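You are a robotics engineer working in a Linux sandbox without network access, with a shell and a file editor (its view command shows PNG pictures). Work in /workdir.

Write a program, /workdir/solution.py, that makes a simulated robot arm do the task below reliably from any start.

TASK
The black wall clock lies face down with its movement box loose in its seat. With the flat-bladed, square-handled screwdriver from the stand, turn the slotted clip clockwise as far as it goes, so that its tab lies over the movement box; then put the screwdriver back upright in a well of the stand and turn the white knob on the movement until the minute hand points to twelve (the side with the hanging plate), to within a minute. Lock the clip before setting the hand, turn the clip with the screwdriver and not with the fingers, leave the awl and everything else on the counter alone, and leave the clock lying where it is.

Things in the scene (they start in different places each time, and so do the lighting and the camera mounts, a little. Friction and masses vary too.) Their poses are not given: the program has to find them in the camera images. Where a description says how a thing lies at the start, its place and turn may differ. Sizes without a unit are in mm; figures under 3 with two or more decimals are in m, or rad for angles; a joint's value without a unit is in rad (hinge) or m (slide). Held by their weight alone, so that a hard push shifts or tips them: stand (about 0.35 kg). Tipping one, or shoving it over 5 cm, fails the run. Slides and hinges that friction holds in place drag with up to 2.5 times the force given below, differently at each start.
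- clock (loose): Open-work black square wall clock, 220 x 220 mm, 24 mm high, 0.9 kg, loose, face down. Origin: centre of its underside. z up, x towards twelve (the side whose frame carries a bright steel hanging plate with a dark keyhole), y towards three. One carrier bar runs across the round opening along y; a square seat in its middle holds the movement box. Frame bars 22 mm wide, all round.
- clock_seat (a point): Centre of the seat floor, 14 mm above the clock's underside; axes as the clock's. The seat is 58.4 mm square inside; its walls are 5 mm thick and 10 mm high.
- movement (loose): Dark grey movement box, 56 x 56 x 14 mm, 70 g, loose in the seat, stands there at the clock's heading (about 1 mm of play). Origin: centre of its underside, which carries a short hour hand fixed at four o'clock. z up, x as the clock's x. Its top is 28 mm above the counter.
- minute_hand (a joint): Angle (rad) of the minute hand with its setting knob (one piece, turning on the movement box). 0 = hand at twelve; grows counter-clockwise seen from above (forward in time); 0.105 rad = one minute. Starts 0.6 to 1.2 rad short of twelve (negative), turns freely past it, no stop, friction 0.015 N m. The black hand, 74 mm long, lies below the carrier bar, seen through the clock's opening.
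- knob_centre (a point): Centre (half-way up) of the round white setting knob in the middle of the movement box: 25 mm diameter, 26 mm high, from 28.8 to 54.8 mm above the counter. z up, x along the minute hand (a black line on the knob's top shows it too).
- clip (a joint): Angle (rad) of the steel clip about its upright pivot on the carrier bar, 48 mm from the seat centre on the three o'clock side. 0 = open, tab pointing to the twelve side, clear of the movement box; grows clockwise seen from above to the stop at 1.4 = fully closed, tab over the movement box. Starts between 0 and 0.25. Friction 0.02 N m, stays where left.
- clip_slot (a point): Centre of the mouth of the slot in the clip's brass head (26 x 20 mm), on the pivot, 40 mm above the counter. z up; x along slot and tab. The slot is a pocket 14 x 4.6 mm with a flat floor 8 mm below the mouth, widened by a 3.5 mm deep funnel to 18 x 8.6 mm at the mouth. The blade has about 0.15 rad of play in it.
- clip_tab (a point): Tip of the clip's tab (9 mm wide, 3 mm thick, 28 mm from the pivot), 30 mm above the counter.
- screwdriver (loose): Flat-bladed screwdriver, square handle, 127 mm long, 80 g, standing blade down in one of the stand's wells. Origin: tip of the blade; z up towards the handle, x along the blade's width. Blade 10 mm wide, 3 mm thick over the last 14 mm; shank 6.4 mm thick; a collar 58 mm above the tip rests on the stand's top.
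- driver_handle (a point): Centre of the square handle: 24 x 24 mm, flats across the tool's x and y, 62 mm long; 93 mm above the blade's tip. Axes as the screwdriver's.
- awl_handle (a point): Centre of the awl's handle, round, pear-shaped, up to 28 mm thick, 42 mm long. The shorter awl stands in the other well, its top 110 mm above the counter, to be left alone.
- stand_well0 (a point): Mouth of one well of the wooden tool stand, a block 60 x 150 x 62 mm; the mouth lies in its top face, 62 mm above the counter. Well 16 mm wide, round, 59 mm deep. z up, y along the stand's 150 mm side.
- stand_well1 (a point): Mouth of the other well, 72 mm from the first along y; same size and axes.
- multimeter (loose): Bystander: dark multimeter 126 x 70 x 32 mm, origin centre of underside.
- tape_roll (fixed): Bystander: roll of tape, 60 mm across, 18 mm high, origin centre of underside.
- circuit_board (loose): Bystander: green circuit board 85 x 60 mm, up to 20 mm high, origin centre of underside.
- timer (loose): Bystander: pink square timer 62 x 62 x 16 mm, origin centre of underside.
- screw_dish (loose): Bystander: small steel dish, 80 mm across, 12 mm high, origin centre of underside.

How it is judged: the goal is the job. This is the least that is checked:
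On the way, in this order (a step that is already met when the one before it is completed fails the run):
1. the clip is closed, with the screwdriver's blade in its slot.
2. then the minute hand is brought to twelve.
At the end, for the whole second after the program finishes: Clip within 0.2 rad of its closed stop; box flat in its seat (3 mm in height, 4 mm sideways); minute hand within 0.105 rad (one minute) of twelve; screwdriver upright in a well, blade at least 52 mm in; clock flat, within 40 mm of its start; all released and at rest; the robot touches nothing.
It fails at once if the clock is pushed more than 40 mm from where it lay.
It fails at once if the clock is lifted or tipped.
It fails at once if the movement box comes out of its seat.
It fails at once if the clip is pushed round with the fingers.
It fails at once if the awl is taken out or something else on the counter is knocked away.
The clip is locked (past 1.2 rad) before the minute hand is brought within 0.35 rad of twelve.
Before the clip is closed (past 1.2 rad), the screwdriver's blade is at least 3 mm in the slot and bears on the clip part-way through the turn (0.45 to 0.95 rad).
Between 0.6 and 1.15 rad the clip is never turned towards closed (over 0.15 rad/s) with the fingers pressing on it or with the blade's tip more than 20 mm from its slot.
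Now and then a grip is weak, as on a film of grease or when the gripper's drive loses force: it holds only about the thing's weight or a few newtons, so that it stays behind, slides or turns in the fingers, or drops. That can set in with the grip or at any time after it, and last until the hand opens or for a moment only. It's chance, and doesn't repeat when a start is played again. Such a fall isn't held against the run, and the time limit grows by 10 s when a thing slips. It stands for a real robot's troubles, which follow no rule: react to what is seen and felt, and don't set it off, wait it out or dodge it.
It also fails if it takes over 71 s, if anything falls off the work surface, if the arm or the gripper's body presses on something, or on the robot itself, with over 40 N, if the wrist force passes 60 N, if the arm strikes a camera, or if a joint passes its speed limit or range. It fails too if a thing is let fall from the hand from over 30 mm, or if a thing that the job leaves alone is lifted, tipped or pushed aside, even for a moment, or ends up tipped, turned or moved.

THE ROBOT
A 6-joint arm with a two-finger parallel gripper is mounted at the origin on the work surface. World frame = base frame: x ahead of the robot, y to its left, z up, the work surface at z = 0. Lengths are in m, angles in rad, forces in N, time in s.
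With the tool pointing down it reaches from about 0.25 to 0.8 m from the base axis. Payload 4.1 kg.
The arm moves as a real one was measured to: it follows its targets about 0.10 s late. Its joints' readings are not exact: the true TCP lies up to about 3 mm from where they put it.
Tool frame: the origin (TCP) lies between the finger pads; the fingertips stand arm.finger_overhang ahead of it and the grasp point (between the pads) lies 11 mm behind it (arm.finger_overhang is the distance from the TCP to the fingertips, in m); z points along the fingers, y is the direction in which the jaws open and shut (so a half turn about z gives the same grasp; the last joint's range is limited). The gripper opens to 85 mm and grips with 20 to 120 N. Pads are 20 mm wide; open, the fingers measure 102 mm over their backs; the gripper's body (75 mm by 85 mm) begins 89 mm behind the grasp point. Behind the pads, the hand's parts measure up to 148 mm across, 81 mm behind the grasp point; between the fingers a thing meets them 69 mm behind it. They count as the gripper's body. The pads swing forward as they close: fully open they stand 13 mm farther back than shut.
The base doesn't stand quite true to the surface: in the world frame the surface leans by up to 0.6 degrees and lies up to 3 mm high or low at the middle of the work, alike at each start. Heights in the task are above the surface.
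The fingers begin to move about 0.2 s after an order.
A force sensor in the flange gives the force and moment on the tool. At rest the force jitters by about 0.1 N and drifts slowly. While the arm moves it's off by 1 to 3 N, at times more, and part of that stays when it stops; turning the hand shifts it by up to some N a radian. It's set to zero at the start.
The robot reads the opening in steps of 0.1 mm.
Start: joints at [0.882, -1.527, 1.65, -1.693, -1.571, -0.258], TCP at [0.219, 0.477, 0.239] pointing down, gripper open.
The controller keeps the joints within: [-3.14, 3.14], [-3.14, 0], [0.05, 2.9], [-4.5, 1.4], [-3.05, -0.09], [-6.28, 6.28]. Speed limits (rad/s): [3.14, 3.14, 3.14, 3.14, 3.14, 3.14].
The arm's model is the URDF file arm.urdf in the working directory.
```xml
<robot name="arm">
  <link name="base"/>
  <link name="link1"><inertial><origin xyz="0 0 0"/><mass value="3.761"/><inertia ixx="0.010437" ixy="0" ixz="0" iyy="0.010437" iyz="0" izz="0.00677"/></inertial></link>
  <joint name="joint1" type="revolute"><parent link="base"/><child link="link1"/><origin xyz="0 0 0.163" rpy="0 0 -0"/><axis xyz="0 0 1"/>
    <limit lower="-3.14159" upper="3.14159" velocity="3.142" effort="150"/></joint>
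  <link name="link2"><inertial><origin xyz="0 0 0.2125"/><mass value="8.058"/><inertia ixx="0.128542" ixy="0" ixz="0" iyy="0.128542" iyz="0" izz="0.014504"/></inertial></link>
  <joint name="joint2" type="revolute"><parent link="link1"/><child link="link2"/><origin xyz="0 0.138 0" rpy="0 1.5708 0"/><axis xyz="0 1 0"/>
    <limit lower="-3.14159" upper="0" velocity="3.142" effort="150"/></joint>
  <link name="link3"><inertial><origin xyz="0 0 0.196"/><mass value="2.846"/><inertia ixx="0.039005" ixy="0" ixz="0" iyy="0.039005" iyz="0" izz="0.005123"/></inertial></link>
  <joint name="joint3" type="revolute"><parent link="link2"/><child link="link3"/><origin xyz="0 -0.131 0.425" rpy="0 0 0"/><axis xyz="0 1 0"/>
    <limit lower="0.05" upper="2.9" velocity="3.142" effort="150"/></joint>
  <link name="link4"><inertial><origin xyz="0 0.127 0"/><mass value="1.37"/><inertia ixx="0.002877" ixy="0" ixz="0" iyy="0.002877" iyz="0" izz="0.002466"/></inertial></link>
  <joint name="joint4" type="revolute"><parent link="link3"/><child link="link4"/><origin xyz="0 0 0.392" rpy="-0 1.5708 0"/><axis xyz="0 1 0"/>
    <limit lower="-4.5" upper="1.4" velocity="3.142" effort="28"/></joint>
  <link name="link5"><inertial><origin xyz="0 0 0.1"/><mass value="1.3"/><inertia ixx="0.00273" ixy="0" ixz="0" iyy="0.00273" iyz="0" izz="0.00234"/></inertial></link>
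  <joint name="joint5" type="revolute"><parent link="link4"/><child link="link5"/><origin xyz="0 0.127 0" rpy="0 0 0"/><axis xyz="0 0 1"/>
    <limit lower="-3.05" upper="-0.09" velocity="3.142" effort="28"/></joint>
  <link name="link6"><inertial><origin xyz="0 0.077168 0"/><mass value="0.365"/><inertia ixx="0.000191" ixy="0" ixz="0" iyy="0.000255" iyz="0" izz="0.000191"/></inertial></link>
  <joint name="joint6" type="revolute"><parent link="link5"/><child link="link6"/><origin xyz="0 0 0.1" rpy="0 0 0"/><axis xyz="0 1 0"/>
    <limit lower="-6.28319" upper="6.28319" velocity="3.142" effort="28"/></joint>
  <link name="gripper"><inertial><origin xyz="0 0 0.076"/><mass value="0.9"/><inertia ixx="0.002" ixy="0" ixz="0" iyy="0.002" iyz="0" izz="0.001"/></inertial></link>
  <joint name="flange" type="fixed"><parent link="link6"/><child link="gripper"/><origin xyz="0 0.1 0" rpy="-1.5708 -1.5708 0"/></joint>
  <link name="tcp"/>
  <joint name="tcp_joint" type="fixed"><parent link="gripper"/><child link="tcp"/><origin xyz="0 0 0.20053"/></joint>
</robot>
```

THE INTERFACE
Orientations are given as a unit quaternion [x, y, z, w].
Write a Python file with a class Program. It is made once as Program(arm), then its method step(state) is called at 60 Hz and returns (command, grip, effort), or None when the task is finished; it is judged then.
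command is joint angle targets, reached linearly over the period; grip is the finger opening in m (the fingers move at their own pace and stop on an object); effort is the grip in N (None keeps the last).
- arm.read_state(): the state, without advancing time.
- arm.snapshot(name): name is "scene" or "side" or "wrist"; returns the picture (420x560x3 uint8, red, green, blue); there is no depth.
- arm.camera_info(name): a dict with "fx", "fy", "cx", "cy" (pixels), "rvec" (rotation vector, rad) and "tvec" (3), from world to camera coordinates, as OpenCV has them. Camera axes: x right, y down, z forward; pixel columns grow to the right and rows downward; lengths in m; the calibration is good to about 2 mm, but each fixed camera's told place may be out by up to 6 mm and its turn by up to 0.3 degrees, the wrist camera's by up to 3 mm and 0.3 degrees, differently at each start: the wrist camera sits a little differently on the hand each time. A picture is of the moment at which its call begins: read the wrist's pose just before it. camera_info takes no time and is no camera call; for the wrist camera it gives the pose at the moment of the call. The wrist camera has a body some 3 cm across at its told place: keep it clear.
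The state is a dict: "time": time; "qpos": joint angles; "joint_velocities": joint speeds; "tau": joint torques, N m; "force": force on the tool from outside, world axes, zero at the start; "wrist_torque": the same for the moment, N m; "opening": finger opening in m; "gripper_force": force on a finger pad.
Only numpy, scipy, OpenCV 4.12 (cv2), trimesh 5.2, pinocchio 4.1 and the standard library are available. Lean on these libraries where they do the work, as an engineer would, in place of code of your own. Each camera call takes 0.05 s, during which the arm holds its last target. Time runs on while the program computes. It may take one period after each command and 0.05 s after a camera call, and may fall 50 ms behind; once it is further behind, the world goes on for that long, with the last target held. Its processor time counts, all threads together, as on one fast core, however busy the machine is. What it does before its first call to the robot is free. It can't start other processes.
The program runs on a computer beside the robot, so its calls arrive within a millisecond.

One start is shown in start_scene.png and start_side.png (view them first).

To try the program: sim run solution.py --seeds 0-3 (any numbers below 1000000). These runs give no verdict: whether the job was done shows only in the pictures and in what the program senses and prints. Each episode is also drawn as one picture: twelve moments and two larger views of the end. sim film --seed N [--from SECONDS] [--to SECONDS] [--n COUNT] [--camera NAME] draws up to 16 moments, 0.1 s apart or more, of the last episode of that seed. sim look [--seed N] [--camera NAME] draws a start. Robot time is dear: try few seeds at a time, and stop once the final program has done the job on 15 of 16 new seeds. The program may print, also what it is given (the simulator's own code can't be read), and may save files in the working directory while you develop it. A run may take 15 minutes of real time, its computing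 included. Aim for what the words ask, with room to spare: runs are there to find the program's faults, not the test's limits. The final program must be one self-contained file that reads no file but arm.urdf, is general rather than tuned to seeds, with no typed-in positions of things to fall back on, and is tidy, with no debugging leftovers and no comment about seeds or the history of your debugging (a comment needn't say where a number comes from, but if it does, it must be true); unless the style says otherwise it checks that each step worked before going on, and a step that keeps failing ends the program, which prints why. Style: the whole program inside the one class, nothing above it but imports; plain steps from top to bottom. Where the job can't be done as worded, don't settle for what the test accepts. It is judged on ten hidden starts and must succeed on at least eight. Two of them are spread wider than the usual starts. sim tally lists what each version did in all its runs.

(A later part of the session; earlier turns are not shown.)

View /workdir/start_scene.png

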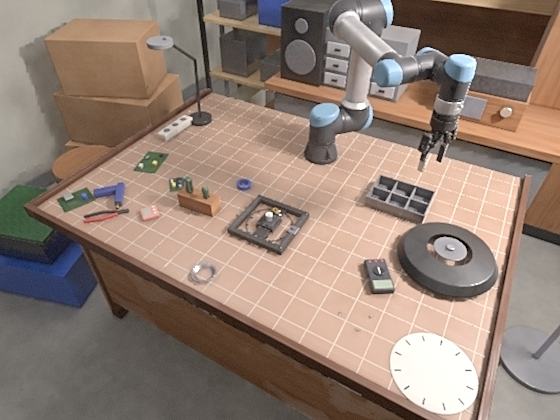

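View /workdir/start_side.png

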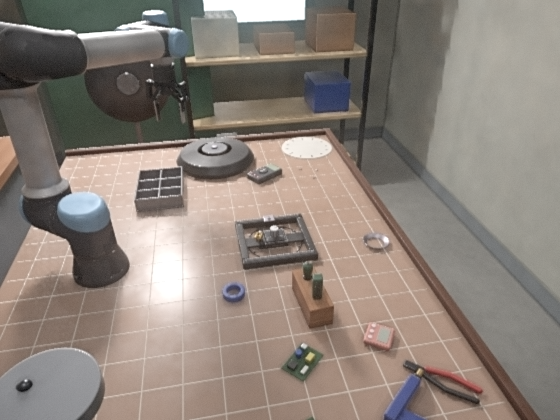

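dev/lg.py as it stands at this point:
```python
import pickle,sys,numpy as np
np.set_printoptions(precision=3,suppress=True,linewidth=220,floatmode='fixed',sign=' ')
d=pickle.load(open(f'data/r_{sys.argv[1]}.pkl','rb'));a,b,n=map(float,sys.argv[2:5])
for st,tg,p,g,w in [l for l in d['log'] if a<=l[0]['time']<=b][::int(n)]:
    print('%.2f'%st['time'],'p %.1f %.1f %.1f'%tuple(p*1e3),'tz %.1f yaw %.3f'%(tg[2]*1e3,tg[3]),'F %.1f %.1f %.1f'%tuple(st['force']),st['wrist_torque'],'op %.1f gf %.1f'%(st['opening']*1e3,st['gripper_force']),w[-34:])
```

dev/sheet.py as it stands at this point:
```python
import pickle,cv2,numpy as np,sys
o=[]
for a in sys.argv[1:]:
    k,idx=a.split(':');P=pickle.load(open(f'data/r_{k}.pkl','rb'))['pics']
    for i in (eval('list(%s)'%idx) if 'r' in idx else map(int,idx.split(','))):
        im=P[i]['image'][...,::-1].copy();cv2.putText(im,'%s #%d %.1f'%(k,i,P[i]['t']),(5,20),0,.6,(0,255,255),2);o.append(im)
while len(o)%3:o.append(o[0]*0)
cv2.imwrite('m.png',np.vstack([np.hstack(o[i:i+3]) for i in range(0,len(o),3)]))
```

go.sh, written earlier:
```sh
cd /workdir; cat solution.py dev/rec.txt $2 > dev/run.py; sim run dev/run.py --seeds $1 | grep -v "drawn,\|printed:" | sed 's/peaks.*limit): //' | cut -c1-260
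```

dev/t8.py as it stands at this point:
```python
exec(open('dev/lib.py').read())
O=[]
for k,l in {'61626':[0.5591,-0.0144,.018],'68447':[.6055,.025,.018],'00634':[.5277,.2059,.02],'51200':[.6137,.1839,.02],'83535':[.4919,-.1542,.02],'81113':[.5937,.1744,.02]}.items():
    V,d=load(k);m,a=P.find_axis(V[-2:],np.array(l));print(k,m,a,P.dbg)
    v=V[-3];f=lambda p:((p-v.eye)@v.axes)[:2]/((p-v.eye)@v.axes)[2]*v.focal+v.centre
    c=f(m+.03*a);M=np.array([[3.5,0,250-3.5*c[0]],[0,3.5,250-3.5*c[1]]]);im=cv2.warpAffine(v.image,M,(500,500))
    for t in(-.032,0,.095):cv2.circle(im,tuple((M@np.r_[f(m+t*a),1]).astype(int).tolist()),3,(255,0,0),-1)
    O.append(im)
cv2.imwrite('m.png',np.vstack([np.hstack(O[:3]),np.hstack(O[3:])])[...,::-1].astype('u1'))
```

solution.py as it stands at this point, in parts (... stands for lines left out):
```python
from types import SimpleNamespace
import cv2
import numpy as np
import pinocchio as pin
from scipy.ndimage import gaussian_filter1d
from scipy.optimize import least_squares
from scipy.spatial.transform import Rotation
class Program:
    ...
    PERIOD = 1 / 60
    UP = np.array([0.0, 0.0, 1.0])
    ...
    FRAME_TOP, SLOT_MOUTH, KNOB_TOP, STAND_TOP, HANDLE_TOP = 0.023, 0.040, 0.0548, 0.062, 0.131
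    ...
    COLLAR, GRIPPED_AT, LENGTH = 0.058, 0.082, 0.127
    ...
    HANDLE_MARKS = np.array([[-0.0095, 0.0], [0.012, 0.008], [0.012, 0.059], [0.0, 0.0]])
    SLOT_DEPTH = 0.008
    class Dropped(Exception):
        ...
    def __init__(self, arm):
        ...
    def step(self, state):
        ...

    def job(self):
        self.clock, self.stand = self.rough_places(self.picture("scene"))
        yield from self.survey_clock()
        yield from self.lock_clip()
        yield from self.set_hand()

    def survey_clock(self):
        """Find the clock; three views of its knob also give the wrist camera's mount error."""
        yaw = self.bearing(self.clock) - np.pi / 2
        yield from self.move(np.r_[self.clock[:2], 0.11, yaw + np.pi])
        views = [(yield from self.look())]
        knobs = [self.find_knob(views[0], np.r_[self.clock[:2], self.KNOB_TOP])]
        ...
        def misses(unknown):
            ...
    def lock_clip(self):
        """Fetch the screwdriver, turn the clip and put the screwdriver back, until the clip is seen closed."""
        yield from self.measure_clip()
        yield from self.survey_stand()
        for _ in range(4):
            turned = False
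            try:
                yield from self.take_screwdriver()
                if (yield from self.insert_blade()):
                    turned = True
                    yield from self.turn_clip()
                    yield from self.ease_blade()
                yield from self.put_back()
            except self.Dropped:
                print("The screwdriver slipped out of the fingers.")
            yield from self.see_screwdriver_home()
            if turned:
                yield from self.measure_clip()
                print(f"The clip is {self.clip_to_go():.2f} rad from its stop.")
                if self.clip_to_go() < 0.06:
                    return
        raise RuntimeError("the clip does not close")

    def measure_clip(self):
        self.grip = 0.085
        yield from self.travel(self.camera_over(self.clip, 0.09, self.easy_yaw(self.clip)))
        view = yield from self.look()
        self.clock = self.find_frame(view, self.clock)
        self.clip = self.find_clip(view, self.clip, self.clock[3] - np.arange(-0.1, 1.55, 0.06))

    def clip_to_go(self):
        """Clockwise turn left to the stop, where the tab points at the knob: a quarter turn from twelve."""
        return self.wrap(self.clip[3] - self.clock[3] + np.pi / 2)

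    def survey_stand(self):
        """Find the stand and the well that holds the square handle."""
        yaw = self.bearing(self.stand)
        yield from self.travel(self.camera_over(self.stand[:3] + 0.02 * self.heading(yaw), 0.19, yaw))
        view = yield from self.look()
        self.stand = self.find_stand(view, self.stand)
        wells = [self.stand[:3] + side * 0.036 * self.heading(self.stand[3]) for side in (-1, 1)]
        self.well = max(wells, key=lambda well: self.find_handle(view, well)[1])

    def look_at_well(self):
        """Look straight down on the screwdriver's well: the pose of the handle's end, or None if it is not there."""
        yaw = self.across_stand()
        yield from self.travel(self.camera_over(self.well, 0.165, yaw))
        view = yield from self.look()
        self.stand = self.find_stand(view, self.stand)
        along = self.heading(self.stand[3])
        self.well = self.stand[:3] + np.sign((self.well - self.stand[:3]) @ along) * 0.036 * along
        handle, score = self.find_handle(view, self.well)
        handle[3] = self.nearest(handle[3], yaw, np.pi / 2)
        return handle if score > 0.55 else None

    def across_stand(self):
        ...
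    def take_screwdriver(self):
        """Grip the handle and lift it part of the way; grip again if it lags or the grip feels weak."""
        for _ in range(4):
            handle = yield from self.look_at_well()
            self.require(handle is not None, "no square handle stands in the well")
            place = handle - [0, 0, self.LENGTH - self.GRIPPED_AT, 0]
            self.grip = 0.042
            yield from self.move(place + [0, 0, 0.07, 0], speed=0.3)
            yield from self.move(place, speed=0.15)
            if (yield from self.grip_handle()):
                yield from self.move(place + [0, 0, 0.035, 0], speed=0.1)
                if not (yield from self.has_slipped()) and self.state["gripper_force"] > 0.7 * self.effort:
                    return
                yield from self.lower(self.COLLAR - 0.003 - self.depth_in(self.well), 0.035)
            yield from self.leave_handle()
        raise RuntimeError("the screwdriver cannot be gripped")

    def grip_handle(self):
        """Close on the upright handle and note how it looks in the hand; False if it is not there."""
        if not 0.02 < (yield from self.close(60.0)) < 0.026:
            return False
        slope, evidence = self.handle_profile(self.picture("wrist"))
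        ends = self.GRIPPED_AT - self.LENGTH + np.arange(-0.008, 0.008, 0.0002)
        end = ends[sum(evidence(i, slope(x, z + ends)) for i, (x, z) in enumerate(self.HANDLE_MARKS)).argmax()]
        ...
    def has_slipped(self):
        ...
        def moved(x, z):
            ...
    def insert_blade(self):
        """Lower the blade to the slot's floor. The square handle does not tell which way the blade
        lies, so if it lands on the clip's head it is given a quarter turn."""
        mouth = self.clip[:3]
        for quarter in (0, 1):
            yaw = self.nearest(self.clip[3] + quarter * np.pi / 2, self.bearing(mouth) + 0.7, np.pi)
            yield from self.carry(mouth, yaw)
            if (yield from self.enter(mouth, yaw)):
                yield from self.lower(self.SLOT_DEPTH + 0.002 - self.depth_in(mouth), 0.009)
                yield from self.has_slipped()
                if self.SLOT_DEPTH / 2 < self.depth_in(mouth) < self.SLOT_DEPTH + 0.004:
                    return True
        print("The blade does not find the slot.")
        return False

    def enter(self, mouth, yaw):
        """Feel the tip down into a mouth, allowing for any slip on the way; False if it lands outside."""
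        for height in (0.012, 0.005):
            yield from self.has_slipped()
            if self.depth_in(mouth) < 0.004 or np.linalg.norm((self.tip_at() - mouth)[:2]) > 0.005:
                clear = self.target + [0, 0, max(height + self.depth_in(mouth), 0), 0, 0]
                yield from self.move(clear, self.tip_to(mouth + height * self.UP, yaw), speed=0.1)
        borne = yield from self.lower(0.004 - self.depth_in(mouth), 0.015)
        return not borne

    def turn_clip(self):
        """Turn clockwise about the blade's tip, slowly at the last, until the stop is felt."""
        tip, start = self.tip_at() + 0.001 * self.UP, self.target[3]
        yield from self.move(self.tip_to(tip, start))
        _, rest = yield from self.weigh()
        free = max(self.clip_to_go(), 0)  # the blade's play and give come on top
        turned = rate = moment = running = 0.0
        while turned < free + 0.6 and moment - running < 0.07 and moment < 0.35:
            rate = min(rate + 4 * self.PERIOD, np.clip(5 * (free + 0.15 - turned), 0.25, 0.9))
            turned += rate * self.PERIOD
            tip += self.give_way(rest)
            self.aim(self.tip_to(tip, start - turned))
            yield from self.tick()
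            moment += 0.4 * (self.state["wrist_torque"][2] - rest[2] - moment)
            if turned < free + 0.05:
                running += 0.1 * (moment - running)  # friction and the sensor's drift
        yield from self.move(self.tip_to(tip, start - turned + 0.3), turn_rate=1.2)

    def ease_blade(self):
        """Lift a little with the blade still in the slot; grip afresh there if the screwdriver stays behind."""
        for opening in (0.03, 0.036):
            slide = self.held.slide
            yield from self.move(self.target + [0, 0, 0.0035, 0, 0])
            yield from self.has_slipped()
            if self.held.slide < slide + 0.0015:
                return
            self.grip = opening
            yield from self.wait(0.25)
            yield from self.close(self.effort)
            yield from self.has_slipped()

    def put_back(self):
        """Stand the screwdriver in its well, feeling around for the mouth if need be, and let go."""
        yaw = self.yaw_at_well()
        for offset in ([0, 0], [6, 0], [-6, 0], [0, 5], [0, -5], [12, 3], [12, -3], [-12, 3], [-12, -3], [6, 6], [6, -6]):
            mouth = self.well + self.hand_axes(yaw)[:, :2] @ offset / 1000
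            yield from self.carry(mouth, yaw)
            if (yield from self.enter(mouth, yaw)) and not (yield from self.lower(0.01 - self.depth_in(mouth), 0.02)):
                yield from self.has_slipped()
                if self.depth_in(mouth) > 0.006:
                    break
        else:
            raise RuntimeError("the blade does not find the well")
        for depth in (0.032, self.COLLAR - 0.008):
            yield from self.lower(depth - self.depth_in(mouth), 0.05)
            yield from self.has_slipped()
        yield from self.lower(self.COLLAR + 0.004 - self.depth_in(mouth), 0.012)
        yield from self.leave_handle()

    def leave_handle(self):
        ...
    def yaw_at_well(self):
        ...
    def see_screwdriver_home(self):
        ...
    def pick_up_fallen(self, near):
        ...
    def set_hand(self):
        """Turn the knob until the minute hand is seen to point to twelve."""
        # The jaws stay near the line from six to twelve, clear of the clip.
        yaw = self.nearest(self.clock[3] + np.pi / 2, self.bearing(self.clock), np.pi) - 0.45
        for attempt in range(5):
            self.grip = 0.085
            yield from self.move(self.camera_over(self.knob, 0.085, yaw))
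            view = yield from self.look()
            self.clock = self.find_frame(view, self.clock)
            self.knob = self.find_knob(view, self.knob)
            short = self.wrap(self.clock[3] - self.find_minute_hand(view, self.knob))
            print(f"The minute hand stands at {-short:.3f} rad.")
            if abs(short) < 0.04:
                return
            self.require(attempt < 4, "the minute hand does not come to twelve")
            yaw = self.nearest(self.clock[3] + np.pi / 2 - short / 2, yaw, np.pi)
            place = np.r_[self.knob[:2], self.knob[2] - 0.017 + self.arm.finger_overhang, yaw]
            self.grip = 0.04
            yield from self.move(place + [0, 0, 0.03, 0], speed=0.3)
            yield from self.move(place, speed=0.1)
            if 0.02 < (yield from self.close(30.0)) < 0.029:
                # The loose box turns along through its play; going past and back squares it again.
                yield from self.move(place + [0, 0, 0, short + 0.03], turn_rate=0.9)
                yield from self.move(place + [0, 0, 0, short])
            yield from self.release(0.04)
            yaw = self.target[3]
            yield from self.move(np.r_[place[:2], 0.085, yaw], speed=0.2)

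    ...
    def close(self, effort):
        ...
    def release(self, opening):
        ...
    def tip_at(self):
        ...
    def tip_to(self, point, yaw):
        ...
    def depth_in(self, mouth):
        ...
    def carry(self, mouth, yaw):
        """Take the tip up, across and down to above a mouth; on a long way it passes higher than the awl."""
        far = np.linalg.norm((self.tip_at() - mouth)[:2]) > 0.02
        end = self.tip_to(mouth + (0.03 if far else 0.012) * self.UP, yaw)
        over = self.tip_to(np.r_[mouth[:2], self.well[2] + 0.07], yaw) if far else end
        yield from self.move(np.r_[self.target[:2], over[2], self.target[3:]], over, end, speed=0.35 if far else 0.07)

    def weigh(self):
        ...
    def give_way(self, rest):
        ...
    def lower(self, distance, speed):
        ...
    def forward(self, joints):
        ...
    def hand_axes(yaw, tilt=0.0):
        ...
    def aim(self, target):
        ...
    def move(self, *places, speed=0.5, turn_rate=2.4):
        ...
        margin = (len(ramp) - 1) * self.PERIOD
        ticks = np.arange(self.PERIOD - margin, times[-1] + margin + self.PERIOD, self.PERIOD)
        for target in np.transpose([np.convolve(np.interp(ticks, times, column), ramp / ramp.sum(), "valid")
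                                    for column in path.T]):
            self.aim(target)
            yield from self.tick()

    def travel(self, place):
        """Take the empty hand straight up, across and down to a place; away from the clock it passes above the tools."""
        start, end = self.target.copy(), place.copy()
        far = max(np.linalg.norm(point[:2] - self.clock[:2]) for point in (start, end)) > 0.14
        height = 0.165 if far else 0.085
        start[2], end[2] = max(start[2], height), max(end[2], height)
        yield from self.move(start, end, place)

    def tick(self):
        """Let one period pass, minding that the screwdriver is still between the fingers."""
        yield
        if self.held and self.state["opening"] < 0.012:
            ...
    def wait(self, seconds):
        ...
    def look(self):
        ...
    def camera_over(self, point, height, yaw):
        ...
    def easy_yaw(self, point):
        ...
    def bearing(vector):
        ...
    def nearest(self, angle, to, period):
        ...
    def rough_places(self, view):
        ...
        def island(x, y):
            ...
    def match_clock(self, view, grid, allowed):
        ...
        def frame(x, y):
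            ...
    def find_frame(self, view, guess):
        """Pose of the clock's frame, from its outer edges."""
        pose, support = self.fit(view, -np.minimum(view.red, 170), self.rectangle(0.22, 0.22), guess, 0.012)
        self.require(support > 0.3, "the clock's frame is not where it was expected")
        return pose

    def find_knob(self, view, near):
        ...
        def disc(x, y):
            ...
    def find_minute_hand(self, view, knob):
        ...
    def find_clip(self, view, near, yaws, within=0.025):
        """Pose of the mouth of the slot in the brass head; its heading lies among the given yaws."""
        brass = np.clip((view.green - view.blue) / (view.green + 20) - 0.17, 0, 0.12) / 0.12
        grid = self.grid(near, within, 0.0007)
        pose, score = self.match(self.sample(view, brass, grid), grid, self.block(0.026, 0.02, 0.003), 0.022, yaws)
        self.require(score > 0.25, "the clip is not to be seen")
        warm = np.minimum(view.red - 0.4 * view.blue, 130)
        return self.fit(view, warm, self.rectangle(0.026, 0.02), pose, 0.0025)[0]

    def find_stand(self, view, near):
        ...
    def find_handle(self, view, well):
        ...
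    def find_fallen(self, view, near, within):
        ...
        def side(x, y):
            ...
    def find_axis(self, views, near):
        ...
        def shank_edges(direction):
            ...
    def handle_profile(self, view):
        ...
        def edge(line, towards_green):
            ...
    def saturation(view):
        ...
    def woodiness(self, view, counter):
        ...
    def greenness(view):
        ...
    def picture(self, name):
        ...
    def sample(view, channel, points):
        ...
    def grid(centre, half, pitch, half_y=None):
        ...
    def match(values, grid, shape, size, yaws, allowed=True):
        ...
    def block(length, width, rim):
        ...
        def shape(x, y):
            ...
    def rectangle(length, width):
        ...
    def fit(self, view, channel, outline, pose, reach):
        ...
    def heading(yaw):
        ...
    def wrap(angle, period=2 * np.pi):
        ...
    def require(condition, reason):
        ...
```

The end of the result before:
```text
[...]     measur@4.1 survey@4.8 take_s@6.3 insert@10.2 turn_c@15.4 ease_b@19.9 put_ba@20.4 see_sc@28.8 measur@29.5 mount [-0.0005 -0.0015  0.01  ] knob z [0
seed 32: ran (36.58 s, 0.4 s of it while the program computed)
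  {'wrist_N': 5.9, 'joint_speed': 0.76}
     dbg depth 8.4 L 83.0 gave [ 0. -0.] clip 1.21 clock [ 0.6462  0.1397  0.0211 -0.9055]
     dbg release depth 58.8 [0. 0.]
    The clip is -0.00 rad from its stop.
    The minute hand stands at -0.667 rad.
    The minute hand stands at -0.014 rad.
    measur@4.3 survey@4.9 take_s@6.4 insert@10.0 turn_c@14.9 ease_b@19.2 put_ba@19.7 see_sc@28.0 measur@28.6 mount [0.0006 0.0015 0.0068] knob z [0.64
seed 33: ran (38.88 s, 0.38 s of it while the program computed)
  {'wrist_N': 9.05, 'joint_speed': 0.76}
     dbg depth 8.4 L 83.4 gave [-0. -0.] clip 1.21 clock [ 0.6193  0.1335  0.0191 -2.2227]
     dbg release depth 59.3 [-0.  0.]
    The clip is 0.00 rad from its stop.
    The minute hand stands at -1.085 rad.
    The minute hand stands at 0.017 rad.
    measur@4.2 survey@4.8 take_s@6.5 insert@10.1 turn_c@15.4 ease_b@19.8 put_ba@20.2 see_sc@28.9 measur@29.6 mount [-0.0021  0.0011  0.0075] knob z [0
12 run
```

```bash
cd /workdir; k=$(python3 - <<'E'
import pickle,glob,os
for f in sorted(glob.glob('data/r_*'),key=os.path.getmtime)[-12:]:
    if pickle.load(open(f,'rb'))['log'][-1][0]['time']>50:print(f[7:-4])
E
); python3 dev/lg.py $k 12.8 17.6 7; python3 dev/sheet.py $k:9,10,11,12,13,14
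```

View /workdir/m.png

```text
12.81 p 615.2 176.0 131.5 tz 130.3 yaw -0.291 F -3.5 -1.1 -0.8 [-0.047  0.104 -0.021] op 22.6 gf 59.7 _clip/insert_blade/enter/move/tick
12.93 p 615.2 176.1 130.2 tz 130.3 yaw -0.291 F -3.2 -1.4 -0.3 [-0.049  0.097 -0.015] op 22.6 gf 59.6 e/enter/has_slipped/look/wait/tick
13.09 p 615.3 176.1 130.2 tz 130.1 yaw -0.291 F -3.2 -1.4 0.1 [-0.057  0.101 -0.017] op 23.9 gf 5.8 _clip/insert_blade/enter/move/tick
13.21 p 615.3 176.1 129.7 tz 126.9 yaw -0.291 F -2.9 -1.7 -0.0 [-0.040  0.092 -0.015] op 20.5 gf 123.7 _clip/insert_blade/enter/move/tick
13.32 p 615.3 176.1 126.4 tz 123.5 yaw -0.291 F -2.8 -1.0 -0.2 [-0.065  0.104 -0.034] op 20.5 gf 123.7 _clip/insert_blade/enter/move/tick
13.44 p 615.2 176.1 123.6 tz 123.3 yaw -0.291 F -3.1 -1.1 -0.1 [-0.059  0.111 -0.019] op 20.5 gf 123.7 _blade/enter/lower/weigh/wait/tick
13.56 p 615.3 176.1 123.2 tz 123.3 yaw -0.291 F -3.3 -1.3 0.1 [-0.053  0.107 -0.021] op 20.5 gf 123.7 nsert_blade/enter/lower/weigh/tick
13.68 p 615.3 176.1 123.2 tz 122.8 yaw -0.291 F -3.2 -1.0 0.0 [-0.058  0.103 -0.015] op 20.5 gf 123.7 clip/insert_blade/enter/lower/tick
13.79 p 615.3 176.1 122.5 tz 121.0 yaw -0.291 F -2.7 -1.2 0.2 [-0.056  0.101 -0.020] op 20.5 gf 123.7 clip/insert_blade/enter/lower/tick
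13.91 p 615.3 176.1 120.8 tz 119.3 yaw -0.291 F -3.1 -1.5 -0.2 [-0.061  0.094 -0.014] op 20.5 gf 123.7 clip/insert_blade/enter/lower/tick
14.03 p 615.3 176.1 119.1 tz 117.5 yaw -0.291 F -2.8 -1.5 -0.5 [-0.060  0.099 -0.014] op 20.5 gf 123.7 clip/insert_blade/enter/lower/tick
14.14 p 615.3 176.1 117.3 tz 115.8 yaw -0.291 F -3.1 -1.6 -0.4 [-0.060  0.107 -0.022] op 20.5 gf 123.7 clip/insert_blade/enter/lower/tick
14.26 p 615.4 176.1 115.7 tz 115.7 yaw -0.291 F -4.3 -2.1 7.1 [-0.212  0.454 -0.012] op 20.5 gf 125.0 _clip/insert_blade/carry/move/tick
14.38 p 615.4 176.1 115.9 tz 116.9 yaw -0.291 F -3.7 -1.6 1.8 [-0.043  0.286 -0.018] op 20.5 gf 124.5 _clip/insert_blade/carry/move/tick
14.49 p 615.2 176.0 117.4 tz 122.7 yaw -0.290 F -3.2 -1.1 -1.5 [-0.054  0.112 -0.021] op 20.5 gf 124.1 _clip/insert_blade/carry/move/tick
14.61 p 615.2 176.1 123.2 tz 128.8 yaw -0.221 F -2.6 -1.1 -1.1 [-0.039  0.100 -0.019] op 20.5 gf 124.1 _clip/insert_blade/carry/move/tick
14.72 p 615.4 176.1 128.6 tz 130.3 yaw 0.009 F -2.4 -1.4 0.2 [-0.047  0.092 -0.027] op 20.5 gf 124.1 _clip/insert_blade/carry/move/tick
14.84 p 615.4 176.1 130.1 tz 130.3 yaw 0.288 F -2.5 -1.3 -1.0 [-0.060  0.073 -0.018] op 20.5 gf 124.1 _clip/insert_blade/carry/move/tick
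14.96 p 615.3 176.1 130.2 tz 130.3 yaw 0.568 F -1.8 -1.1 -1.8 [-0.053  0.053 -0.008] op 20.5 gf 124.1 _clip/insert_blade/carry/move/tick
15.07 p 615.3 176.1 130.2 tz 130.3 yaw 0.848 F -1.7 -1.1 -1.1 [-0.046  0.031 -0.001] op 20.5 gf 124.1 _clip/insert_blade/carry/move/tick
15.19 p 615.3 176.1 130.2 tz 130.3 yaw 1.118 F -0.6 -0.6 -1.3 [-0.023  0.027 -0.002] op 20.5 gf 124.1 _clip/insert_blade/carry/move/tick
15.31 p 615.3 176.1 130.2 tz 130.3 yaw 1.265 F -0.2 0.5 -1.0 [-0.019  0.006  0.009] op 20.5 gf 124.1 _clip/insert_blade/carry/move/tick
15.43 p 615.3 176.1 130.2 tz 130.3 yaw 1.280 F 0.6 0.8 -0.7 [ 0.001  0.008  0.009] op 20.5 gf 124.1 e/enter/has_slipped/look/wait/tick
15.54 p 615.3 176.1 130.2 tz 130.3 yaw 1.280 F -0.4 0.5 -1.1 [ 0.003  0.003  0.006] op 20.5 gf 124.1 e/enter/has_slipped/look/wait/tick
15.71 p 615.3 176.1 130.2 tz 130.7 yaw 1.280 F -0.3 0.3 -1.0 [ 0.016  0.010  0.010] op 20.5 gf 124.1 _clip/insert_blade/enter/move/tick
15.82 p 615.2 176.0 131.0 tz 134.3 yaw 1.280 F -0.3 0.8 -0.9 [ 0.016  0.012 -0.000] op 20.5 gf 124.1 _clip/insert_blade/enter/move/tick
15.94 p 615.2 175.9 134.4 tz 136.9 yaw 1.280 F -0.6 1.0 -0.7 [ 0.021  0.012  0.006] op 20.5 gf 124.0 _clip/insert_blade/enter/move/tick
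16.06 p 615.3 175.9 136.7 tz 137.0 yaw 1.280 F -0.2 0.3 -0.6 [ 0.048 -0.014  0.002] op 20.5 gf 124.0 e/enter/has_slipped/look/wait/tick
16.18 p 615.3 175.9 136.9 tz 137.0 yaw 1.280 F -0.2 0.1 -1.1 [ 0.042  0.001 -0.009] op 20.5 gf 124.0 e/enter/has_slipped/look/wait/tick
16.34 p 615.2 175.9 136.9 tz 136.3 yaw 1.280 F -0.5 0.6 -1.0 [ 0.031 -0.007  0.007] op 20.5 gf 124.0 _clip/insert_blade/enter/move/tick
16.46 p 615.3 175.9 135.8 tz 132.3 yaw 1.280 F -0.5 0.7 -0.9 [ 0.039  0.003  0.000] op 20.5 gf 124.0 _clip/insert_blade/enter/move/tick
16.57 p 615.2 175.8 132.0 tz 130.0 yaw 1.280 F -0.1 0.8 -0.8 [ 0.051 -0.021  0.003] op 20.5 gf 124.0 _clip/insert_blade/enter/move/tick
16.69 p 615.2 175.8 130.1 tz 130.0 yaw 1.280 F 0.2 0.0 -0.5 [ 0.034 -0.019  0.002] op 20.5 gf 124.0 _blade/enter/lower/weigh/wait/tick
16.81 p 615.2 175.8 129.9 tz 130.0 yaw 1.280 F -0.1 0.3 -0.1 [ 0.041 -0.022  0.000] op 20.5 gf 124.0 nsert_blade/enter/lower/weigh/tick
16.93 p 615.2 175.8 129.9 tz 129.0 yaw 1.280 F 0.2 0.0 -0.2 [ 0.043 -0.020 -0.003] op 20.5 gf 124.0 clip/insert_blade/enter/lower/tick
17.04 p 615.3 175.9 128.8 tz 127.2 yaw 1.280 F 0.1 0.2 -0.4 [ 0.046 -0.033 -0.009] op 20.5 gf 124.0 clip/insert_blade/enter/lower/tick
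17.16 p 615.2 175.8 127.0 tz 125.5 yaw 1.280 F -0.1 0.8 -0.1 [ 0.055 -0.014  0.003] op 20.5 gf 124.0 clip/insert_blade/enter/lower/tick
17.27 p 615.2 175.9 125.3 tz 123.7 yaw 1.280 F 0.4 1.0 0.5 [ 0.056 -0.028  0.000] op 20.5 gf 124.0 clip/insert_blade/enter/lower/tick
17.39 p 615.2 175.9 123.5 tz 122.0 yaw 1.280 F 0.3 0.5 0.6 [ 0.042 -0.001 -0.002] op 20.5 gf 124.0 clip/insert_blade/enter/lower/tick
17.51 p 615.3 175.8 123.0 tz 125.5 yaw 1.280 F -0.2 -0.3 2.1 [-0.280  0.057  0.012] op 20.5 gf 124.4 lock_clip/put_back/carry/move/tick
```

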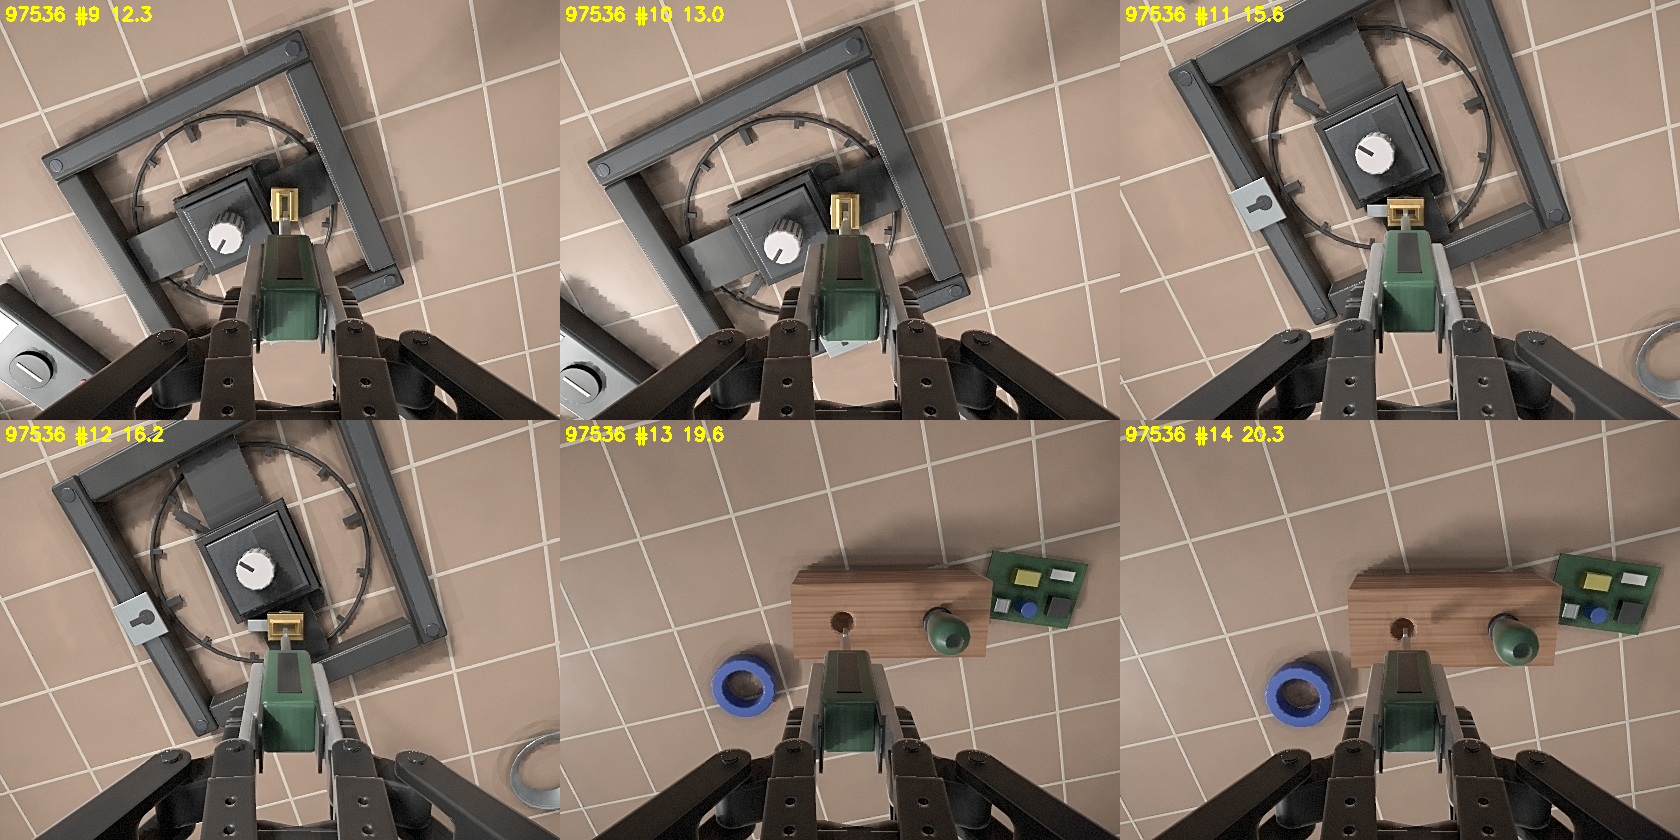

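```bash
cd /workdir; python3 - <<'E'
exec(open('dev/ed.py').read())
between("        for height in (0.012, 0.005):","    def turn_clip",'''        yield from self.has_slipped()
        for _ in range(3):
            if self.depth_in(mouth) > 0.004 and np.linalg.norm((self.tip_at() - mouth)[:2]) < 0.005:
                return True  # it has slid in by itself
            clear = self.target + [0, 0, max(0.01 + self.depth_in(mouth), 0), 0, 0]
            yield from self.move(clear, self.tip_to(mouth + 0.01 * self.UP, yaw), speed=0.1)
            if not (yield from self.has_slipped()):
                break
        yield from self.lower(0.004 - self.depth_in(mouth), 0.018)
        yield from self.has_slipped()
        return self.depth_in(mouth) > 0.003

''')
rep("(0.03 if far else 0.012)","(0.04 if far else 0.01)")
rep("""        for depth in (0.032, self.COLLAR - 0.008):
            yield from self.lower(depth - self.depth_in(mouth), 0.05)""","""        for depth, speed in ((0.034, 0.06), (self.COLLAR - 0.006, 0.025)):
            yield from self.lower(depth - self.depth_in(mouth), speed)""")
rep("slide + 0.0015","slide + 0.0025")
between("    def travel","    def tick",'''    def travel(self, place):
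        """Take the empty hand straight up, across above the tools in the stand, and down to a place."""
        start, end = self.target.copy(), place.copy()
        start[2], end[2] = max(start[2], 0.16), max(end[2], 0.16)
        yield from self.move(start, end, place)

''')
rep("self.camera_over(self.clip, 0.09,","self.camera_over(self.clip, 0.145,")
rep("""        for attempt in range(5):
            self.grip = 0.085
""","""        yield from self.move(self.camera_over(self.knob, self.target[2], yaw))
        for attempt in range(5):
            self.grip = 0.085
""")
save()
E
cat > dev/marg.py <<'E'
exec(open('dev/lib.py').read())
import sys,collections
R=collections.defaultdict(list)
om,of=Program.match,Program.fit
def m(*a):r=om(*a);R['m '+sys._getframe(1).f_code.co_name+tag].append((r[1],k));return r
def f(s,*a):r=of(s,*a);R['f '+sys._getframe(1).f_code.co_name+tag].append((r[1],k));return r
Program.match=staticmethod(m);Program.fit=f
for fn in sorted(glob.glob('data/r_*')):
    k=fn[7:-4];V,d=load(k);L=d['log'];T=np.array([l[0]['time'] for l in L]);X=d['vars'];tag=''
    if not any('set_hand' in l[4] for l in L):continue
    P.rough_places(V[0])
    for v in V[1:]:
        w=L[max(np.searchsorted(T,v.t)-1,0)][4];tag=''
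        if w.startswith('survey_clock'):P.find_knob(v,X['knob']);P.find_frame(v,X['clock']);P.find_clip(v,X['clip'],np.arange(0,np.pi,.15))
        if 'survey_stand' in w:
            s=P.find_stand(v,X['stand']);tag=' pair';h=sorted(P.find_handle(v,s[:3]+g*.036*P.heading(s[3]))[1] for g in(-1,1));R['gap'].append((h[1]-h[0],k))
        if 'look_at_well' in w:P.find_handle(v,X['well'])
        if 'measure_clip' in w:tag=' close';P.find_frame(v,X['clock']);P.find_clip(v,X['clip'],np.arange(0,np.pi,.06))
        if w.startswith('set_hand'):tag=' hand';P.find_frame(v,X['clock']);kn=P.find_knob(v,X['knob']);R['-hand'].append((-abs(P.find_minute_hand(v,kn)-kn[3]),k))
for n,x in R.items():x.sort();print(n,len(x),[(round(float(a),2),b) for a,b in x[:3]],'med %.2f'%x[len(x)//2][0])
E
python3 dev/marg.py
sed -i 's/if int(s.key)%2:/if 1:/; s/(.02,0),(.006,.1),(.033,-.06),(0,-.2)/(.02,0),(.006,.1),(.03,-.03),(.003,-.1)/' dev/inj_slip.txt
sh dev/go.sh 34-37 dev/inj_slip.txt | grep -v "dbg clock"| cut -c1-150
```

```text
m match_clock 31 [(0.59, '61626'), (0.65, '39050'), (0.66, '27895')] med 0.75
m rough_places 31 [(0.69, '22517'), (0.75, '35084'), (0.77, '27895')] med 0.87
m find_knob 93 [(98.75, '15583'), (108.95, '27895'), (109.31, '58007')] med 126.72
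f find_knob 93 [(0.82, '68447'), (0.83, '29595'), (0.83, '38963')] med 0.93
f find_frame 93 [(0.46, '35084'), (0.49, '94791'), (0.5, '97536')] med 0.70
m find_clip 93 [(0.39, '09051'), (0.4, '97536'), (0.42, '01415')] med 0.55
f find_clip 93 [(0.32, '97536'), (0.33, '09051'), (0.42, '39324')] med 0.86
f find_frame close 62 [(0.38, '97536'), (0.42, '88507'), (0.43, '12681')] med 0.56
m find_clip close 62 [(0.46, '44891'), (0.49, '44891'), (0.49, '03435')] med 0.57
f find_clip close 62 [(0.79, '03435'), (0.82, '17114'), (0.82, '36590')] med 0.89
m find_stand 21 [(0.62, '49397'), (0.62, '94791'), (0.66, '39050')] med 0.71
f find_stand 21 [(0.63, '27895'), (0.71, '01415'), (0.72, '09051')] med 0.78
m find_handle pair 42 [(0.35, '96985'), (0.44, '01415'), (0.5, '68447')] med 0.76
f find_handle pair 42 [(0.4, '96985'), (0.45, '01415'), (0.46, '97536')] med 0.92
gap 21 [(0.22, '17345'), (0.24, '09051'), (0.25, '97536')] med 0.31
m find_handle 52 [(0.8, '96985'), (0.8, '96985'), (0.8, '96985')] med 0.85
f find_handle 52 [(0.92, '13610'), (0.95, '13610'), (0.95, '38669')] med 0.97
f find_frame hand 63 [(0.35, '88507'), (0.35, '97536'), (0.36, '35084')] med 0.53
m find_knob hand 63 [(88.26, '29595'), (90.25, '09051'), (103.65, '61626')] med 129.99
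f find_knob hand 63 [(0.85, '09051'), (0.88, '03282'), (0.88, '61626')] med 0.94
-hand 63 [(-0.05, '44891'), (-0.04, '35084'), (-0.04, '85058')] med -0.02
seed 34: ran (40.58 s, 0.38 s of it while the program computed)
  {'wrist_N': 6.93, 'joint_speed': 0.77}
    KEY 20752
     INJECT 0.02 0
    The screwdriver has slid 35 mm and swung 0.00 rad in the fingers.
     dbg depth 10.0 L 116.9 gave [-0.  0.] clip 1.24 clock [ 0.4621  0.12    0.0188 -0.7552]
     dbg WEAK 21.875 lock_clip/ease_blade
    The screwdriver has slid 39 mm and swung 0.00 rad in the fingers.
     dbg strong again 22.6917 lock_clip/ease_blade
     dbg release depth 58.6 [0. 0.]
    The clip is -0.00 rad from its stop.
    The minute hand stands at -0.614 rad.
    The minute hand stands at -0.018 rad.
    measur@4.0 survey@4.8 take_s@6.0 insert@12.0 turn_c@17.1 ease_b@21.3 put_ba@23.6 see_sc@31.8 measur@32.5 mount [0.0027 0.0024 0.0137] knob z [0.46
seed 35: ran (41.33 s, 0.38 s of it while the program computed)
  {'wrist_N': 8.25, 'joint_speed': 0.78}
    KEY 00913
     INJECT 0.006 0.1
    The screwdriver has slid 20 mm and swung 0.10 rad in the fingers.
     dbg depth 7.8 L 101.6 gave [-0. -0.] clip 1.19 clock [ 0.5608  0.0473  0.0171 -4.1297]
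     dbg WEAK 22.025 lock_clip/ease_blade
    The screwdriver has slid 26 mm and swung 0.10 rad in the fingers.
     dbg strong again 22.8417 lock_clip/ease_blade
     dbg release depth 58.5 [-0.  0.]
    The clip is 0.00 rad from its stop.
    The minute hand stands at -1.090 rad.
    The minute hand stands at 0.020 rad.
    measur@4.3 survey@5.0 take_s@6.3 insert@12.2 turn_c@17.0 ease_b@21.5 put_ba@23.7 see_sc@32.1 measur@32.7 mount [0.0028 0.0013 0.0152] knob z [0.55
seed 36: ran (41.76 s, 0.46 s of it while the program computed)
  {'wrist_N': 7.05, 'joint_speed': 0.78}
    KEY 61732
     INJECT 0.02 0
    The screwdriver has slid 34 mm and swung 0.01 rad in the fingers.
     dbg depth 7.0 L 115.9 gave [-0. -0.] clip 1.36 clock [ 0.634   0.083   0.018  -2.4484]
     dbg WEAK 22.0333 lock_clip/ease_blade
    The screwdriver has slid 37 mm and swung 0.01 rad in the fingers.
     dbg strong again 22.85 lock_clip/ease_blade
    The screwdriver has slid 39 mm and swung 0.01 rad in the fingers.
     dbg release depth 57.4 [0. 0.]
    The clip is -0.00 rad from its stop.
    The minute hand stands at -1.060 rad.
    The minute hand stands at 0.024 rad.
    measur@4.3 survey@5.0 take_s@6.3 insert@12.3 turn_c@17.0 ease_b@21.5 put_ba@23.7 see_sc@31.8 measur@32.5 mount [0.0001 0.0004 0.0127] knob z [0.63
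seed 37: ran (39.38 s, 0.49 s of it while the program computed)
  {'wrist_N': 5.99, 'joint_speed': 0.76}
    KEY 45132
     dbg WEAK 10.225 lock_clip/take_screwdriver/move/tick
     dbg strong again 10.3917 lock_clip/take_screwdriver/move/tick
     INJECT 0.02 0
    The screwdriver has slid 35 mm and swung 0.01 rad in the fingers.
     dbg depth 8.0 L 115.6 gave [-0. -0.] clip 1.30 clock [ 0.4822  0.1133  0.0163 -1.6934]
     dbg WEAK 21.9917 lock_clip/ease_blade
    The screwdriver has slid 37 mm and swung 0.02 rad in the fingers.
     dbg strong again 22.2917 lock_clip/put_back/carry/move/tick
     dbg release depth 54.4 [0. 0.]
    The clip is 0.00 rad from its stop.
    The minute hand stands at -0.728 rad.
    The minute hand stands at 0.006 rad.
    measur@4.1 survey@4.8 take_s@6.1 insert@12.1 turn_c@16.9 ease_b@21.4 put_ba@22.2 see_sc@30.1 measur@30.7 mount [0.0014 0.002  0.0127] knob z [0.48
4 run
```

```bash
cd /workdir; python3 - <<'E'
exec(open('dev/ed.py').read())
rep("support > 0.3","support > 0.2");rep('self.require(score > 0.25, "the clip','self.require(score > 0.2, "the clip');rep("0.0035, 0, 0]","0.004, 0, 0]")
save()
E
cat > dev/stress.py <<'E'
exec(open('dev/lib.py').read())
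import collections,copy
from multiprocessing import Pool
cv2.setNumThreads(1)
def one(fn):
  out=[];k=fn[7:-4];V0,d=load(k);L=d['log'];T=np.array([l[0]['time'] for l in L]);X=d['vars']
  if not any('set_hand' in l[4] for l in L):return []
  W=[L[max(np.searchsorted(T,v.t)-1,0)][4] for v in V0];ref={}
  for name,g in dict(ref=[1,1,1],dark=[.65]*3,bright=[1.3]*3,warm=[1.06,1,.92],cool=[.94,1,1.08]).items():
    def im(i):
        v=copy.copy(V0[i]);v.image=(v.image*np.float32(g)).clip(0,255);v.red,v.green,v.blue=cv2.split(v.image);return v
    def first(s):return next((i for i,w in enumerate(W) if s in w and i),None)
    def well(v):
        s=P.find_stand(v,X['stand']);return max([s[:3]+a*.036*P.heading(s[3]) for a in(-1,1)],key=lambda w:P.find_handle(v,w)[1])
    def hd(v):h,s=P.find_handle(v,X['well']);assert s>.55;return h[:2]
    for t,i,f,tol in [('rough',0,lambda v:np.array(P.rough_places(v))[:,:2],.02),('clip0',1,lambda v:P.find_clip(v,np.r_[X['knob'][:2],.04],np.arange(0,np.pi,.15),.07)[:2],.003),
       ('knob',1,lambda v:P.find_knob(v,X['knob'])[:2],.0004),('frame',first('measure_clip'),lambda v:P.find_frame(v,X['clock'])[3],.01),
       ('clip',first('measure_clip'),lambda v:P.find_clip(v,X['clip'],X['clock'][3]-np.arange(-.1,1.55,.06))*[1,1,1,.01],.0006),('well',first('survey_stand'),well,.003),('handle',first('look_at_well'),hd,.0006),
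       ('hand',-1,lambda v:P.wrap(P.find_minute_hand(v,P.find_knob(v,X['knob']))-P.find_frame(v,X['clock'])[3]),.02)]:
        if i is None:continue
        try:r=f(im(i))
        except Exception as e:out.append((name,t,k,str(e)));continue
        e=np.max(abs(r-ref.setdefault(t,r)))
        if e>tol:out.append((name,t,k,round(float(e),4)))
  return out
for o in sorted(sum(Pool(4).map(one,sorted(glob.glob('data/r_*'))),[]),key=str):print(o)
E
OMP_NUM_THREADS=1 python3 dev/stress.py
```

```text
('bright', 'rough', '03435', 0.028)
('bright', 'rough', '15583', 0.032)
('bright', 'rough', '68447', 0.036)
('cool', 'rough', '17345', 0.02)
('warm', 'hand', '03282', 0.0239)
```

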